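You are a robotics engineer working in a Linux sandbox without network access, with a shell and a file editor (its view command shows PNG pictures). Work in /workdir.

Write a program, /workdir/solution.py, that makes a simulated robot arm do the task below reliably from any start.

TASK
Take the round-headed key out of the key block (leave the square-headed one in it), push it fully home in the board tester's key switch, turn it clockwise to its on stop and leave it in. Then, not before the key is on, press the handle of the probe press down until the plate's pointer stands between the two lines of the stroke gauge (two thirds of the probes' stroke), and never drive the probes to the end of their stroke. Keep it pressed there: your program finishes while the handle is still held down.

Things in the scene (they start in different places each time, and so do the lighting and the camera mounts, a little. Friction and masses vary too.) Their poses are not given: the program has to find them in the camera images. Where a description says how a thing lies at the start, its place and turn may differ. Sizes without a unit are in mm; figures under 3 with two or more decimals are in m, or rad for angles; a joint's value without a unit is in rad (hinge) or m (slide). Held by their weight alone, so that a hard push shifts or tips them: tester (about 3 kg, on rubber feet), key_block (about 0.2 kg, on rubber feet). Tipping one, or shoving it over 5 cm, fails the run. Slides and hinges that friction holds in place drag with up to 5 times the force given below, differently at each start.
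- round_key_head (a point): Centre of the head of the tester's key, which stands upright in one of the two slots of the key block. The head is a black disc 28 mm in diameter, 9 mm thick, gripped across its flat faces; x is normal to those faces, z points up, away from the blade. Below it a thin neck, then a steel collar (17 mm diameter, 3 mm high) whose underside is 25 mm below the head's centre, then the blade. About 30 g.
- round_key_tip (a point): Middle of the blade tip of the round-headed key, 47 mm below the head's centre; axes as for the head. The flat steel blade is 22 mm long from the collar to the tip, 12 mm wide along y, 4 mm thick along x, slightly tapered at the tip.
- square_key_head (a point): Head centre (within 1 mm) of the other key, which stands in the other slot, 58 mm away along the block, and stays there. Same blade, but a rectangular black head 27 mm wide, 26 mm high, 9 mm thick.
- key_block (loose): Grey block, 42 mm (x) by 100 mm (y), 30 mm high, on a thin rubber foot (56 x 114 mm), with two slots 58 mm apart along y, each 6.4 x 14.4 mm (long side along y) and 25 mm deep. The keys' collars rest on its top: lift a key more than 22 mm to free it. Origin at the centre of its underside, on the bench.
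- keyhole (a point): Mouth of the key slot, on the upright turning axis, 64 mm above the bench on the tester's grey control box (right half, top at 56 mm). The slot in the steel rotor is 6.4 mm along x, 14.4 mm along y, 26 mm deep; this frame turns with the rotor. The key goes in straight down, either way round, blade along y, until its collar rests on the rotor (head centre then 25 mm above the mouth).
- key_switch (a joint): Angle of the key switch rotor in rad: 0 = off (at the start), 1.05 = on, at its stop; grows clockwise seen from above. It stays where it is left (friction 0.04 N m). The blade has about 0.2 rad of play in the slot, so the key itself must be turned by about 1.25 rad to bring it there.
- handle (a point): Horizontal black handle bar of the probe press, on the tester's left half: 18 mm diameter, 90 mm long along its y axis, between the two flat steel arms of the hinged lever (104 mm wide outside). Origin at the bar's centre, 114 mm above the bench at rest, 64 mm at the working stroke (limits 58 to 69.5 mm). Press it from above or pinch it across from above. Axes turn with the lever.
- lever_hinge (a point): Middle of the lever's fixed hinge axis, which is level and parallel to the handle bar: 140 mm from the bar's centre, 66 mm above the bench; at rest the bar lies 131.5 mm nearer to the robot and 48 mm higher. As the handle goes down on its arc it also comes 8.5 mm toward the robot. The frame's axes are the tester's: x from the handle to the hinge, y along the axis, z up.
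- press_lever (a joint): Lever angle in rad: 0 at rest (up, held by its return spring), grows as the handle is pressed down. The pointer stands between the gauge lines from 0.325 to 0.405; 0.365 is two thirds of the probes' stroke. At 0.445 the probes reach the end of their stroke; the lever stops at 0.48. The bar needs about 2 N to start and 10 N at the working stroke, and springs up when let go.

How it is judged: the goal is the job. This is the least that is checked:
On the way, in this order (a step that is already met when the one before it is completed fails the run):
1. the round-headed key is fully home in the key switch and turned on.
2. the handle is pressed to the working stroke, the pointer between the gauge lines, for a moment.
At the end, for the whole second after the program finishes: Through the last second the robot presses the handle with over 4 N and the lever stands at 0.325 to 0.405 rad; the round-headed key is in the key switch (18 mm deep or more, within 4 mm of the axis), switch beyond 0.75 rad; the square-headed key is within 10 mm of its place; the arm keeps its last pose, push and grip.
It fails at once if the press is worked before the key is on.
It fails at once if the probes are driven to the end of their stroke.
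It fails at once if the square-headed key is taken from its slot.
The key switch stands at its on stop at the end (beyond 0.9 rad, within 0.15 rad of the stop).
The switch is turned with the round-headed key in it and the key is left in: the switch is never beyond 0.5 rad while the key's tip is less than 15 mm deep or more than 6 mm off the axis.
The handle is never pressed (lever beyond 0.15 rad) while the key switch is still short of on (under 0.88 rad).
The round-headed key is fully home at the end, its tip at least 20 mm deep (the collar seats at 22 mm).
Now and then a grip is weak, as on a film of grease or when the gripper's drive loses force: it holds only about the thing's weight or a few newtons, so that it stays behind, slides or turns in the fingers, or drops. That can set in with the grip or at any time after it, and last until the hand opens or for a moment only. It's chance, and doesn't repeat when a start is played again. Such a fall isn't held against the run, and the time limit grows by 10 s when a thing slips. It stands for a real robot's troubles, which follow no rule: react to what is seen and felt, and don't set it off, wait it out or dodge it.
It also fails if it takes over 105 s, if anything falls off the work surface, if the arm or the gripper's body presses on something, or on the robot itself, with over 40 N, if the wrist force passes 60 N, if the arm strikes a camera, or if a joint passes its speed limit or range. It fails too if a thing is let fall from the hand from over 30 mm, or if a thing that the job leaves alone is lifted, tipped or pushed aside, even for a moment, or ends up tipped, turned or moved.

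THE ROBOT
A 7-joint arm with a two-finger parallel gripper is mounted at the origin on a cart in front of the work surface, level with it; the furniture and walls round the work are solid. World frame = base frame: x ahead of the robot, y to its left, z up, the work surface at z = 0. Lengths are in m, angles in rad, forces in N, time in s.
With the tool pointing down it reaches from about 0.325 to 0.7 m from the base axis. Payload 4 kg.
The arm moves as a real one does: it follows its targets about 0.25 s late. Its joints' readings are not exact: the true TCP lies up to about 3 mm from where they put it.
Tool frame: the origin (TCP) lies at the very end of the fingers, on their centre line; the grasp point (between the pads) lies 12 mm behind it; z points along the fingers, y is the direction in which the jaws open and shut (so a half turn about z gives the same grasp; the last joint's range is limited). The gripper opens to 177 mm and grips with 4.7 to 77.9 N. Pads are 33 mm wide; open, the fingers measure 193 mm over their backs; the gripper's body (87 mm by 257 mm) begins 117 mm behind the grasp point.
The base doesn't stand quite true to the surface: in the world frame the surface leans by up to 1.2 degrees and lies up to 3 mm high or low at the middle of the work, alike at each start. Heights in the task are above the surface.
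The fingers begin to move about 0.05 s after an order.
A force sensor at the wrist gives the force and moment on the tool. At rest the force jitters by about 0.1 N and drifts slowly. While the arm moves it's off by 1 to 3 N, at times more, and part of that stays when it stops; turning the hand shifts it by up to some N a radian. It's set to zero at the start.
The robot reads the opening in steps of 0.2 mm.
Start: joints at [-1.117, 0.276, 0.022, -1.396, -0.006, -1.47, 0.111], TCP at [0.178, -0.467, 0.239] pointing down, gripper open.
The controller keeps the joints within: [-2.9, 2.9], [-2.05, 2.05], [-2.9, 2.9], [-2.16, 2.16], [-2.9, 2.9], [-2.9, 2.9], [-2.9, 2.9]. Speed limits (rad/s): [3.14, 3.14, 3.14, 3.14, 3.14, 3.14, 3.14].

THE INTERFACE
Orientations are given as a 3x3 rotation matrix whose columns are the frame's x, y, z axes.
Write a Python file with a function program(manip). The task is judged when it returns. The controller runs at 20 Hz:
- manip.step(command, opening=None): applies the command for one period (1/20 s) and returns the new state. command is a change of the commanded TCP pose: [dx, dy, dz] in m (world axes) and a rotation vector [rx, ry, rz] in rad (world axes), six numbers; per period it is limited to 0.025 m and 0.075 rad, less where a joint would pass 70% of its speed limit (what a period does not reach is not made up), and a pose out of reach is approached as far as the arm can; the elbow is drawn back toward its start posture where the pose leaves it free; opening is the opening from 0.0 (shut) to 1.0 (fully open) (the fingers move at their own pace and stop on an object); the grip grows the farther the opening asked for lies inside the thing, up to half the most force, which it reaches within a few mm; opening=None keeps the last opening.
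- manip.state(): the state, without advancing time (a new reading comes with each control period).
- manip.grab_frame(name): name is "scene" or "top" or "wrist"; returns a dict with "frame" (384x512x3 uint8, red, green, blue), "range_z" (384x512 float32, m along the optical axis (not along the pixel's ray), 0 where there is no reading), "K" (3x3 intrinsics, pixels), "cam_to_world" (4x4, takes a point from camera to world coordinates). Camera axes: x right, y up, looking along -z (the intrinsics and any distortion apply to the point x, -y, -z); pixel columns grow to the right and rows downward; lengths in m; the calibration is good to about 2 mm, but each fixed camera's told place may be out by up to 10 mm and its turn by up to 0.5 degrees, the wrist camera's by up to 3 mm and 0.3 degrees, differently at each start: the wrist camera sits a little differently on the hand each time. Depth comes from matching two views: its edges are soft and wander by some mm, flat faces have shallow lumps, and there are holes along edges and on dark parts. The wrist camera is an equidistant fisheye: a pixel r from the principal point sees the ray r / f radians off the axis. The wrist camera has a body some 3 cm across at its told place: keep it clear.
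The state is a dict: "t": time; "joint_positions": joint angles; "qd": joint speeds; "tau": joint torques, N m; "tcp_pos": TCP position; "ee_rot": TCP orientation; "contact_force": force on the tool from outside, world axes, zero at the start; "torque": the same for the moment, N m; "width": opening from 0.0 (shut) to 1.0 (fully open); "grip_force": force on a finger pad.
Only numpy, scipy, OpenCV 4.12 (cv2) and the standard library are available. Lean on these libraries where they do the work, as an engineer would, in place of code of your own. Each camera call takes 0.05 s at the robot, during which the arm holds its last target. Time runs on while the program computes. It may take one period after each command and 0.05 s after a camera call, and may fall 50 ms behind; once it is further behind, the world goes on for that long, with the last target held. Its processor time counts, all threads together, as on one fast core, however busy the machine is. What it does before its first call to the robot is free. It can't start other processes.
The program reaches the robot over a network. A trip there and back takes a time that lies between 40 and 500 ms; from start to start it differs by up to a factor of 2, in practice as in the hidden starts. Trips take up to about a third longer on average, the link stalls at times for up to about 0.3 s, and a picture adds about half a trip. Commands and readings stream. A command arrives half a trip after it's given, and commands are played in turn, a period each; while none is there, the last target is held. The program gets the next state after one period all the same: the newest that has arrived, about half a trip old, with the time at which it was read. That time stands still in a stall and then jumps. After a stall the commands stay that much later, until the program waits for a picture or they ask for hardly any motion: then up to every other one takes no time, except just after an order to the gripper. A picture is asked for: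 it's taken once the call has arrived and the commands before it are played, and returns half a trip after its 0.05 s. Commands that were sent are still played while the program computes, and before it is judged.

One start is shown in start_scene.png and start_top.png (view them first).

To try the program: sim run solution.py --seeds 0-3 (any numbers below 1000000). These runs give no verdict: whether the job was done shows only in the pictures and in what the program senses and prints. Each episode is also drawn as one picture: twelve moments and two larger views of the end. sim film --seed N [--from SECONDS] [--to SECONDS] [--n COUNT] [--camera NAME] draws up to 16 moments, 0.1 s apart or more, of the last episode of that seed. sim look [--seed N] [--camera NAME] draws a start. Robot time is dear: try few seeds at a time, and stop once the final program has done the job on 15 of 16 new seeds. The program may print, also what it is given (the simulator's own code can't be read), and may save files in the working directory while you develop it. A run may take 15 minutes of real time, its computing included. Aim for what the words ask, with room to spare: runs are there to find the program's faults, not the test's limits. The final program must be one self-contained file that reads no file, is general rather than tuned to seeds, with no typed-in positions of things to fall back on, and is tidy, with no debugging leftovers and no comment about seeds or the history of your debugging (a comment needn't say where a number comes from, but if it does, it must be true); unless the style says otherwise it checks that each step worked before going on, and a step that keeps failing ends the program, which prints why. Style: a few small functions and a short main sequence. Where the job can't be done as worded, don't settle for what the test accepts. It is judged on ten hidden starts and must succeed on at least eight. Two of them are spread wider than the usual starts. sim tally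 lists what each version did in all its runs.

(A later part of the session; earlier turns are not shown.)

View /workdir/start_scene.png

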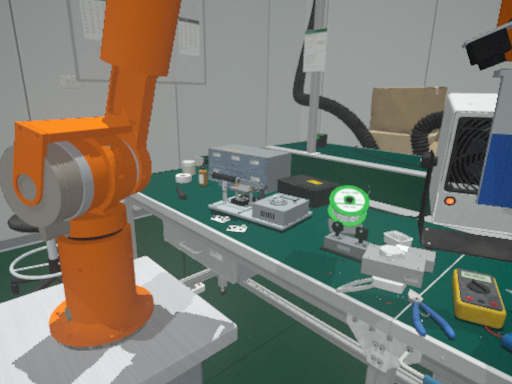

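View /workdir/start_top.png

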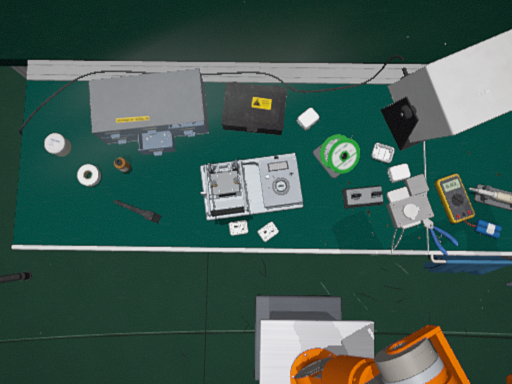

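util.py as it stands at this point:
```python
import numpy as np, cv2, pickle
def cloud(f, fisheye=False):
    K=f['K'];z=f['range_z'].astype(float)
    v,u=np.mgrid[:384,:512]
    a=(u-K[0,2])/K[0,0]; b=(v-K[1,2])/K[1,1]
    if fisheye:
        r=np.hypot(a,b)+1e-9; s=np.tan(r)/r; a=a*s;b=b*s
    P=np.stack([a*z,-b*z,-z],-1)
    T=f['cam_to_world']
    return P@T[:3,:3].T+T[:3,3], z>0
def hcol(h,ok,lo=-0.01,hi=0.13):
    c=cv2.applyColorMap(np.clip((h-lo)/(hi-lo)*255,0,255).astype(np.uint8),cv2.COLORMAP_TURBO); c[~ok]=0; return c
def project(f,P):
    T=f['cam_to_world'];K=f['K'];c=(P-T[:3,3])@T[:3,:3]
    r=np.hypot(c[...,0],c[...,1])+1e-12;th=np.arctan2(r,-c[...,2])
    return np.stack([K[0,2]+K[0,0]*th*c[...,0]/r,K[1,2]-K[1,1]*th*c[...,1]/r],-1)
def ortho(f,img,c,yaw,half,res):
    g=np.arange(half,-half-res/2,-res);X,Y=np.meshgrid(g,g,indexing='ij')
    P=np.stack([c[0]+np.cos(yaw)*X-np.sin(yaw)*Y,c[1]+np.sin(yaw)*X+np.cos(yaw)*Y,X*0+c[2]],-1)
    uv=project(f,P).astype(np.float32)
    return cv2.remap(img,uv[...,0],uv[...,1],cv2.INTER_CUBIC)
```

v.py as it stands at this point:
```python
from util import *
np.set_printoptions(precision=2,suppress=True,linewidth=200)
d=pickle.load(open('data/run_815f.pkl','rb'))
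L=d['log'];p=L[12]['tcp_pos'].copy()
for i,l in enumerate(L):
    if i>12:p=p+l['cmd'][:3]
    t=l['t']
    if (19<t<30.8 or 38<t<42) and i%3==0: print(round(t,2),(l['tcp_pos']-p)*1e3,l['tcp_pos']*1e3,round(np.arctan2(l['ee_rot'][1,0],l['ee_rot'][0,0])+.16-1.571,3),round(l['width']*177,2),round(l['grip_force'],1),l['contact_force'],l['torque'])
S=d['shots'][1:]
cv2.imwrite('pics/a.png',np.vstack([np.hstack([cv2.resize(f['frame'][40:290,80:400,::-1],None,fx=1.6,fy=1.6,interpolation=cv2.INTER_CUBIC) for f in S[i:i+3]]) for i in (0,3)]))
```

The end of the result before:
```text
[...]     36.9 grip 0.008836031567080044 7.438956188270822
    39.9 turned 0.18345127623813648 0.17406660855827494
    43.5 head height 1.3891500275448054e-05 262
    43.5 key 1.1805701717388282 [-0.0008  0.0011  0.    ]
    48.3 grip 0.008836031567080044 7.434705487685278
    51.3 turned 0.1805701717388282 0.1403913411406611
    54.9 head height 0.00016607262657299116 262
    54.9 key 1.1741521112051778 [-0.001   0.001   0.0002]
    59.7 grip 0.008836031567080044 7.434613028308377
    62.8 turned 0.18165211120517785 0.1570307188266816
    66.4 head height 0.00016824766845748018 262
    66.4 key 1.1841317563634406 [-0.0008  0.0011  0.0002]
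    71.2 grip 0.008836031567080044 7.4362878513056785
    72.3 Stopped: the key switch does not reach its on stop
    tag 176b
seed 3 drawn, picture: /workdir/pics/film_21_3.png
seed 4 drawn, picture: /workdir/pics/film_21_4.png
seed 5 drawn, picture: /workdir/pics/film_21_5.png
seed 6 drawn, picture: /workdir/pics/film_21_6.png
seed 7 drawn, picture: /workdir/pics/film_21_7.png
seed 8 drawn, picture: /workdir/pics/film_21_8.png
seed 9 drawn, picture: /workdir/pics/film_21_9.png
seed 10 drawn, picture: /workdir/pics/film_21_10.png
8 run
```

```bash
cd /workdir; cat > v.py <<'E'
from util import *
np.set_printoptions(precision=2,suppress=True,linewidth=200)
def show(tag,t0,t1,k,y0):
  d=pickle.load(open(f'data/run_{tag}.pkl','rb'))
  L=d['log'];p=L[12]['tcp_pos'].copy();y=None
  for i,l in enumerate(L):
    if i>12:p=p+l['cmd'][:3]
    t=l['t']
    if t0<t<t1 and i%k==0:
        a=np.arctan2(l['ee_rot'][1,0],l['ee_rot'][0,0]);y=a if y is None else y
        print(round(t,2),(l['tcp_pos']-p)*1e3,l['tcp_pos']*1e3,round(y-a,3),round(l['width']*177,2),round(l['grip_force'],1),l['contact_force'],l['torque'])
  print()
show('7c50',23,28.6,2,0);show('8a47',12,15,3,0);show('8a47',70.5,75.5,3,0);show('b78f',6,10,4,0)
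E
python3 v.py
```

View /workdir/pics/film_21_5.png

View /workdir/pics/film_21_9.png

```text
23.07 [ 0.26  0.03 -0.14] [473.84 132.66  72.05] 0.0 8.84 7.4 [-3.14 -0.8  11.65] [-0.1   0.68  0.01]
23.16 [ 0.43  0.04 -0.5 ] [474.01 132.67  71.99] -0.0 8.84 7.5 [-3.9  -1.14 14.18] [-0.1   0.84  0.01]
23.26 [ 0.47  0.06 -0.85] [474.05 132.69  71.92] -0.0 9.05 7.7 [-4.6  -1.18 17.06] [-0.16  1.04 -0.  ]
23.37 [ 0.63  0.14 -1.08] [474.21 132.77  71.75] -0.001 8.84 38.9 [-3.3  -1.39 14.48] [-0.11  0.75  0.01]
23.46 [ 0.62  0.13 -1.07] [474.2  132.76  71.76] -0.001 8.84 38.9 [-3.02 -1.26 13.74] [-0.12  0.65 -0.02]
23.57 [ 0.59  0.14 -1.07] [474.17 132.77  71.76] -0.001 8.84 38.9 [-2.06 -0.91 12.95] [-0.04  0.41 -0.01]
23.65 [ 0.57  0.14 -1.04] [474.14 132.77  71.8 ] -0.001 8.84 38.9 [-1.05 -0.67 11.99] [0.02 0.15 0.01]
23.76 [ 0.5   0.29 -1.6 ] [474.08 132.92  71.23] -0.0 8.84 16.5 [-0.3  -0.98  0.15] [-0.03 -0.04  0.01]
23.87 [ 0.04 -0.05 -1.68] [473.61 132.58  71.15] 0.001 9.05 2.3 [-0.64 -0.51 -0.64] [0.03 0.02 0.01]
23.97 [-0.66 -0.33 -1.47] [472.92 132.3   71.36] 0.021 9.05 2.2 [-0.75 -0.93 -0.95] [-0.01 -0.05  0.03]
24.06 [-0.45 -0.23 -0.95] [473.13 132.4   71.88] 0.059 9.05 2.2 [-0.43 -0.27 -0.75] [-0.02 -0.03  0.01]
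24.14 [-0.23 -0.16 -0.85] [473.35 132.47  71.98] 0.103 9.05 2.2 [-1.11 -0.56 -0.55] [ 0.   -0.04  0.03]
24.27 [ 0.12 -0.15 -0.73] [473.69 132.48  72.1 ] 0.179 9.05 2.2 [-0.02 -0.13 -0.68] [-0.02 -0.17  0.  ]
24.37 [ 0.35 -0.14 -0.67] [473.93 132.49  72.16] 0.246 8.84 38.9 [ 0.16 -1.22 -0.61] [-0.01 -0.19  0.03]
24.46 [ 0.33 -0.16 -0.68] [473.91 132.47  72.15] 0.309 8.84 38.9 [-0.37 -0.96 -0.19] [-0.04 -0.21  0.08]
24.57 [ 0.26 -0.16 -0.69] [473.83 132.47  72.14] 0.384 8.84 38.9 [-0.68 -0.38 -0.07] [-0.01 -0.18  0.08]
24.66 [ 0.21 -0.15 -0.68] [473.79 132.48  72.15] 0.448 8.84 38.9 [-0.23 -0.85 -0.04] [-0.   -0.17  0.09]
24.77 [ 0.14 -0.13 -0.69] [473.72 132.5   72.14] 0.524 8.84 38.9 [-0.02 -1.16 -0.41] [-0.03 -0.11  0.09]
24.86 [ 0.08 -0.13 -0.7 ] [473.66 132.5   72.14] 0.588 8.84 38.9 [-0.2   0.   -0.57] [ 0.01 -0.12  0.08]
24.95 [ 0.03 -0.09 -0.7 ] [473.61 132.54  72.14] 0.652 8.84 38.9 [-0.89 -0.34  0.72] [-0.01 -0.08  0.08]
25.07 [-0.04 -0.08 -0.7 ] [473.54 132.55  72.13] 0.733 8.84 38.9 [-0.47 -0.16  0.16] [ 0.01 -0.05  0.1 ]
25.16 [-0.09 -0.04 -0.71] [473.48 132.59  72.12] 0.798 8.84 38.9 [-0.63 -0.12 -0.62] [ 0.05 -0.03  0.08]
25.27 [-0.14 -0.   -0.71] [473.44 132.63  72.12] 0.873 8.84 38.9 [-0.37 -0.28 -0.17] [ 0.05 -0.    0.09]
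25.34 [-0.19  0.03 -0.72] [473.39 132.66  72.12] 0.926 8.84 38.9 [-1.04 -0.1   0.37] [0.04 0.01 0.09]
25.47 [-0.25  0.07 -0.73] [473.33 132.7   72.1 ] 1.013 8.84 38.9 [-0.56  0.18  0.98] [0.07 0.04 0.06]
25.57 [-0.3   0.11 -0.73] [473.28 132.74  72.1 ] 1.083 8.84 38.9 [-0.85  0.51  0.85] [0.08 0.04 0.11]
25.65 [-0.33  0.15 -0.73] [473.25 132.78  72.11] 1.141 8.84 38.9 [-0.85  0.09  0.6 ] [0.06 0.04 0.09]
25.77 [-0.39  0.22 -0.73] [473.19 132.85  72.1 ] 1.216 8.84 38.9 [-1.02  0.29  0.51] [0.04 0.03 0.08]
25.85 [-0.41  0.27 -0.73] [473.17 132.9   72.1 ] 1.254 8.84 38.9 [-0.4  -0.56  0.57] [0.05 0.04 0.06]
25.97 [-0.43  0.27 -0.72] [473.14 132.9   72.11] 1.292 8.84 38.9 [-0.25  0.07 -1.3 ] [ 0.09 -0.02  0.08]
26.07 [-0.46  0.3  -0.65] [473.11 132.93  72.18] 1.317 8.84 38.9 [-0.27  0.66 -3.03] [ 0.13 -0.18  0.07]
26.17 [-0.46  0.31 -0.68] [473.12 132.94  72.15] 1.338 8.84 38.9 [ 0.31  0.55 -1.21] [ 0.1  -0.14  0.08]
26.27 [-0.46  0.31 -0.73] [473.12 132.94  72.1 ] 1.355 8.84 38.9 [-0.73  0.32  0.57] [ 0.08 -0.02  0.12]
26.34 [-0.44  0.34 -0.78] [473.14 132.97  72.06] 1.366 8.84 38.9 [-0.71 -0.24  1.87] [-0.    0.01  0.15]
26.47 [-0.43  0.35 -0.8 ] [473.15 132.98  72.03] 1.385 8.84 38.9 [-0.62  0.1   2.47] [-0.05 -0.01  0.16]
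26.56 [-0.38  0.38 -0.73] [473.2  133.01  72.11] 1.399 8.84 38.9 [-1.1  -0.2  -0.49] [-0.04  0.    0.22]
26.66 [-0.34  0.41 -0.64] [473.23 133.04  72.19] 1.415 8.84 39.0 [-0.69  0.02 -3.97] [-0.09 -0.    0.23]
26.76 [-0.29  0.43 -0.58] [473.28 133.06  72.25] 1.43 8.84 39.0 [-0.46 -0.19 -6.07] [-0.01 -0.03  0.26]
26.86 [-0.29  0.43 -0.56] [473.29 133.06  72.27] 1.445 8.84 39.0 [-0.63 -0.47 -6.71] [-0.06 -0.04  0.29]
26.97 [-0.41  0.37 -0.51] [473.17 133.    72.32] 1.461 8.84 39.0 [-0.05  0.05 -8.17] [ 0.   -0.16  0.34]
27.07 [-0.43  0.4  -0.5 ] [473.14 133.03  72.33] 1.471 8.84 39.0 [ 0.19 -0.44 -9.33] [-0.02 -0.24  0.35]
27.16 [-0.43  0.37 -0.47] [473.15 133.    72.36] 1.477 8.84 39.0 [  0.19  -0.42 -10.14] [-0.03 -0.29  0.39]
27.27 [-0.43  0.37 -0.44] [473.15 133.    72.39] 1.48 8.84 39.0 [  0.38  -0.23 -11.  ] [-0.02 -0.3   0.36]
27.36 [-0.43  0.37 -0.43] [473.15 133.    72.4 ] 1.477 8.84 39.0 [  0.46  -0.11 -11.88] [ 0.01 -0.35  0.35]
27.46 [-0.42  0.37 -0.4 ] [473.16 133.    72.43] 1.457 8.84 39.0 [  0.76   0.34 -12.93] [ 0.07 -0.34  0.27]
27.56 [-0.44  0.32 -0.14] [473.13 132.95  72.69] 1.418 8.84 39.0 [ -0.47   0.34 -10.54] [ 0.1  -0.01  0.18]
27.65 [-0.37  0.32  0.49] [473.21 132.95  73.32] 1.378 8.84 38.9 [-0.98  0.14 -6.1 ] [0.17 0.07 0.11]
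27.75 [-0.37  0.29  1.12] [473.2  132.92  73.95] 1.342 8.84 38.9 [-1.47  0.64 -3.43] [0.23 0.1  0.07]
27.87 [-0.37  0.26  1.23] [473.21 132.89  74.06] 1.318 8.84 39.0 [-1.23  0.7  -1.82] [0.32 0.14 0.03]
27.96 [-0.37  0.24  1.17] [473.21 132.87  74.  ] 1.309 8.84 39.0 [-1.78  0.85  0.23] [0.34 0.28 0.03]
28.07 [-0.29  0.28  0.89] [473.29 132.91  73.72] 1.304 8.84 39.0 [-2.03  1.1   0.35] [0.38 0.32 0.02]
28.17 [ 0.43 -0.94 -2.99] [474.01 131.69  73.45] 1.303 20.9 0.0 [-0.47 -0.03 -0.55] [ 0.03 -0.01  0.01]
28.25 [  0.55  -1.84 -11.64] [474.13 130.79  73.22] 1.305 26.72 0.0 [-0.64 -0.5  -0.69] [0.04 0.01 0.  ]
28.36 [  0.44  -1.75 -25.06] [474.01 130.88  73.04] 1.303 27.8 0.0 [-0.93  0.1   0.02] [ 0.02  0.02 -0.01]
28.46 [  0.22  -1.02 -39.56] [473.8  131.61  72.96] 1.302 28.02 0.0 [-0.68  0.33 -0.56] [ 0.03  0.   -0.  ]
28.56 [  0.4   -0.45 -53.48] [473.98 132.18  73.48] 1.301 28.02 0.0 [-0.7   0.07 -0.74] [ 0.    0.03 -0.01]

12.05 [-0.07 -0.01  1.06] [ 434.85 -145.93   41.04] 0.0 28.02 0.0 [ 3.6   3.13 -0.4 ] [ 0.04  0.   -0.  ]
12.22 [-0.06 -0.02  0.3 ] [ 434.85 -145.94   40.27] 0.0 28.02 0.0 [3.23 3.44 0.  ] [0.02 0.01 0.  ]
12.37 [-0.3   0.04 -0.01] [ 434.62 -145.88   39.97] -0.0 28.02 0.0 [3.35 3.27 0.38] [ 0.02 -0.    0.01]
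12.52 [-0.63  0.1  -0.23] [ 434.28 -145.82   39.75] -0.0 28.02 0.0 [3.37 3.14 0.23] [ 0.02 -0.    0.01]
12.68 [-1.    0.19 -0.44] [ 433.92 -145.72   39.53] -0.0 28.02 0.0 [3.36 3.24 0.27] [ 0.02 -0.    0.02]
12.82 [-1.31  0.25 -0.61] [ 433.6  -145.66   39.36] -0.0 25.65 0.0 [3.66 3.25 0.19] [ 0.02  0.01 -0.  ]
12.95 [-1.3   0.25 -0.6 ] [ 433.62 -145.66   39.38] -0.0 10.78 0.1 [ 3.61  3.52 -0.02] [ 0.04 -0.04  0.01]
13.12 [-0.6   0.1  -3.76] [ 434.32 -145.81   39.68] 0.0 8.84 7.2 [ 3.53  3.51 -0.45] [ 0.02 -0.    0.02]
13.28 [ -0.26   0.03 -17.45] [ 434.66 -145.89   39.84] -0.0 8.84 7.4 [ 3.56  3.69 -0.47] [ 0.02 -0.01 -0.  ]
13.43 [ -0.1   -0.   -38.14] [ 434.82 -145.92   39.92] 0.0 8.84 7.4 [ 3.47  3.41 -0.54] [0.02 0.01 0.02]
13.57 [ -0.01  -0.03 -58.88] [ 434.9  -145.94   39.96] -0.0 8.84 7.4 [ 3.53  3.28 -0.59] [ 0.05 -0.01  0.03]
13.71 [  0.1   -0.06 -78.43] [ 435.02 -145.97   40.03] -0.0 15.73 0.0 [ 3.59  3.3  -0.24] [ 0.04  0.01 -0.  ]
13.88 [  0.19  -0.08 -87.88] [ 435.1  -146.     40.96] -0.0 27.59 0.0 [ 3.65  3.32 -0.25] [ 0.04 -0.01  0.02]
14.02 [ -0.7    0.13 -82.46] [ 434.21 -145.79   47.54] 0.0 28.02 0.0 [3.23 4.05 0.13] [ 0.04  0.   -0.  ]
14.18 [  0.01   0.09 -64.98] [ 434.93 -145.82   65.02] -0.0 28.02 0.0 [3.1  3.62 0.15] [ 0.03  0.02 -0.  ]
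14.32 [  0.39   0.27 -45.47] [ 435.3  -145.65   84.53] -0.0 28.02 0.0 [4.23 3.92 0.55] [ 0.03  0.   -0.  ]
14.47 [  0.61   0.5  -25.72] [ 435.52 -145.42  104.28] -0.001 28.02 0.0 [ 3.98  4.2  -0.02] [ 0.02 -0.01 -0.  ]
14.63 [  0.53   0.65 -10.01] [ 435.44 -145.27  119.99] 0.0 28.02 0.0 [ 3.28  3.34 -0.02] [ 0.03  0.01 -0.  ]
14.75 [ 0.26  0.48 -4.16] [ 435.17 -145.44  125.84] -0.0 28.02 0.0 [ 3.62  3.56 -0.34] [0.05 0.   0.01]
14.93 [1.73 5.67 0.23] [ 434.77 -145.72  128.9 ] 0.0 28.02 0.0 [ 3.29  3.45 -0.28] [ 0.06 -0.01  0.01]

70.67 [-0.2   0.02  0.26] [506.29 248.63  70.76] 0.0 8.84 7.4 [ 3.77  1.07 -0.19] [ 0.08  0.02 -0.02]
70.8 [-0.23  0.01  0.97] [506.27 248.62  70.72] -0.0 8.84 7.4 [3.54 1.07 0.67] [ 0.1   0.05 -0.03]
70.95 [-0.23  0.01  1.71] [506.26 248.62  70.71] -0.0 8.84 7.4 [3.57 0.96 0.89] [0.1  0.01 0.  ]
71.12 [-0.23  0.01  2.46] [506.27 248.62  70.71] -0.0 8.84 7.4 [3.77 1.11 1.03] [ 0.1   0.01 -0.02]
71.27 [-0.23  0.01  3.18] [506.27 248.63  70.68] -0.0 8.84 7.4 [3.64 1.05 2.4 ] [ 0.07  0.05 -0.02]
71.4 [-0.24  0.01  3.88] [506.25 248.62  70.63] -0.0 8.84 7.4 [3.73 0.98 4.44] [ 0.08  0.04 -0.02]
71.53 [-0.24  0.01  4.59] [506.25 248.62  70.58] -0.001 8.84 7.4 [3.64 1.05 7.05] [ 0.08  0.05 -0.  ]
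71.7 [-0.21  0.02 -0.13] [506.28 248.63  70.52] -0.001 8.84 7.4 [ 2.3   0.5  10.22] [-0.07  0.4  -0.  ]
71.85 [-0.19  0.04 -0.66] [506.3  248.65  70.45] -0.001 8.84 7.4 [ 1.56 -0.03 13.45] [-0.22  0.65 -0.01]
72.02 [ 0.09  0.2  -1.27] [506.59 248.81  70.02] -0.001 8.84 7.3 [ 1.42  0.28 14.27] [-0.19  0.56 -0.02]
72.16 [ 0.22  0.25 -1.49] [506.72 248.86  69.8 ] -0.001 8.84 38.9 [ 1.78  0.45 14.14] [-0.18  0.51 -0.03]
72.3 [ 0.17  0.23 -1.46] [506.67 248.85  69.82] -0.001 8.84 38.9 [ 3.25  1.33 12.56] [ 0.05  0.1  -0.03]
72.46 [-0.3  -0.04 -2.06] [506.2  248.58  69.22] -0.0 9.05 0.6 [3.52 0.9  0.63] [ 0.07 -0.01  0.  ]
72.61 [-0.92 -0.4  -2.14] [505.58 248.22  69.14] -0.0 9.05 0.8 [3.83 1.39 0.91] [ 0.11  0.   -0.03]
72.76 [-1.05 -0.41 -1.62] [505.44 248.2   69.66] 0.024 9.05 0.6 [ 3.68  1.69 -0.55] [ 0.12  0.03 -0.01]
72.88 [-0.81  0.08 -0.51] [505.69 248.7   70.77] 0.067 9.05 0.8 [ 3.33  1.21 -0.44] [ 0.13  0.05 -0.03]
73.05 [-0.51  0.55  0.48] [505.98 249.16  71.76] 0.113 9.05 0.8 [ 3.61  0.97 -0.3 ] [ 0.08  0.02 -0.03]
73.21 [-0.37  0.58  0.34] [506.13 249.19  71.62] 0.142 9.48 0.8 [ 3.44  0.66 -0.1 ] [0.08 0.02 0.01]
73.37 [-0.34  0.55  0.14] [506.15 249.16  71.42] 0.168 10.13 0.8 [ 2.93  0.69 -0.11] [0.1  0.02 0.02]
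73.51 [-0.25  0.42  0.05] [506.25 249.03  71.33] 0.19 10.56 0.8 [ 3.23  1.2  -0.1 ] [0.16 0.04 0.01]
73.66 [-0.09  0.33  0.  ] [506.41 248.94  71.28] 0.213 11.21 0.8 [2.66 1.4  0.03] [0.19 0.06 0.01]
73.81 [0.09 0.27 0.  ] [506.59 248.88  71.29] 0.236 11.85 0.8 [3.08 1.44 0.09] [0.21 0.08 0.  ]
73.93 [-0.01  0.11  0.03] [506.48 248.72  71.31] 0.254 12.28 0.8 [3.11 0.9  0.15] [ 0.2   0.05 -0.  ]
74.1 [-0.04  0.04  0.03] [506.45 248.66  71.31] 0.279 12.93 0.8 [ 3.07  1.21 -0.29] [0.2  0.06 0.01]
74.24 [-0.05 -0.01  0.01] [506.44 248.6   71.29] 0.299 13.58 0.8 [ 2.93  1.25 -0.24] [0.19 0.04 0.  ]
74.42 [-0.07 -0.02  0.01] [506.43 248.6   71.29] 0.311 13.79 0.8 [ 3.01  0.65 -0.1 ] [ 0.19  0.04 -0.  ]
74.56 [-0.08  0.07  0.01] [506.42 248.68  71.29] 0.313 13.79 0.8 [3.16 0.23 0.04] [0.15 0.05 0.  ]
74.71 [ 0.39  0.68 -0.35] [506.88 249.29  70.93] 0.283 12.93 0.8 [2.5  0.07 0.53] [ 0.05  0.02 -0.  ]
74.85 [ 0.69  0.74 -1.26] [507.18 249.35  70.02] 0.221 11.42 0.8 [ 3.61 -0.05  0.07] [0.09 0.03 0.  ]
75.01 [ 0.43  0.6  -1.49] [506.93 249.21  69.79] 0.163 9.91 0.8 [ 2.84  0.73 -0.29] [ 0.12  0.   -0.01]
75.16 [-0.17  0.33 -0.91] [506.33 248.94  70.37] 0.14 9.48 0.8 [ 3.01  1.   -0.12] [ 0.15  0.04 -0.  ]
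75.3 [-0.42  0.16 -7.73] [506.08 248.77  70.93] 0.132 9.27 0.8 [ 3.24  1.27 -0.19] [ 0.2   0.06 -0.01]
75.47 [ -0.03  -1.02 -25.83] [506.46 247.59  71.26] 0.131 26.29 0.0 [3.49 0.75 0.03] [ 0.04  0.01 -0.02]

6.03 [-31.98 -21.97  13.18] [489.46 -97.06 155.03] 0.0 170.26 0.0 [-2.48  0.18 -0.4 ] [ 0.04  0.   -0.04]
6.22 [-64.35 -44.31  26.74] [493.37 -94.39 153.56] 0.003 132.32 0.0 [-2.76 -0.03  0.22] [-0.01  0.05 -0.05]
6.42 [-71.24 -48.87  29.77] [513.7  -80.19 145.31] 0.021 92.46 0.0 [-3.19  0.54  0.05] [-0.01  0.03 -0.04]
6.62 [-44.79 -30.72  18.92] [544.69 -58.92 132.58] 0.047 54.31 0.0 [-2.02  0.88 -1.23] [ 0.03 -0.02 -0.05]
6.83 [-11.81  -7.68   6.01] [577.66 -35.88 119.68] 0.07 28.66 0.0 [-0.48  0.61 -0.26] [ 0.03 -0.14 -0.06]
7.02 [-3.48  2.43  1.61] [586.   -25.77 115.28] 0.064 28.02 1.4 [-4.52  1.07  2.79] [ 0.25  0.36 -0.06]
7.22 [-3.05  2.27  1.3 ] [586.42 -25.93 114.97] 0.07 28.02 5.4 [-10.47   3.25   9.35] [0.92 1.92 0.05]
7.41 [-3.01  2.32  1.28] [586.47 -25.88 114.95] 0.072 28.02 5.9 [-11.51   3.35  10.26] [0.9  2.13 0.05]
7.62 [-3.02  2.33  1.27] [586.46 -25.87 114.94] 0.072 28.02 5.9 [-11.62   3.42  10.36] [0.89 2.15 0.07]
7.83 [-3.01  2.35  1.28] [586.46 -25.85 114.95] 0.072 28.02 5.9 [-11.51   3.31  10.26] [0.88 2.12 0.07]
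8.02 [-3.02  2.32  1.28] [586.46 -25.88 114.94] 0.072 28.02 5.8 [-11.44   3.34  10.11] [0.89 2.08 0.05]
8.22 [-3.02  2.33  1.28] [586.46 -25.87 114.95] 0.072 28.02 5.8 [-11.37   3.24  10.09] [0.88 2.08 0.05]
8.43 [-3.02  2.32  1.28] [586.45 -25.88 114.95] 0.072 28.02 5.8 [-11.46   3.28  10.11] [0.9  2.03 0.06]
8.62 [-3.02  2.32  1.29] [586.45 -25.88 114.96] 0.072 28.02 5.7 [-11.23   3.18  10.14] [0.88 2.04 0.04]
8.82 [-3.02  2.32  1.29] [586.46 -25.88 114.96] 0.072 28.02 5.7 [-11.25   3.41   9.96] [0.9  2.04 0.04]
9.03 [-3.02  2.31  1.29] [586.45 -25.89 114.95] 0.072 28.02 5.7 [-11.32   3.34   9.98] [0.88 2.05 0.05]
9.62 [  3.76 -15.67   1.29] [586.46 -25.88 114.96] 0.072 28.02 5.8 [-11.36   3.31  10.1 ] [0.89 2.06 0.04]
9.82 [ 17.29 -51.61   1.3 ] [586.44 -25.83 114.96] 0.072 28.02 5.6 [-10.73   1.82   9.6 ] [0.55 1.91 0.02]
```

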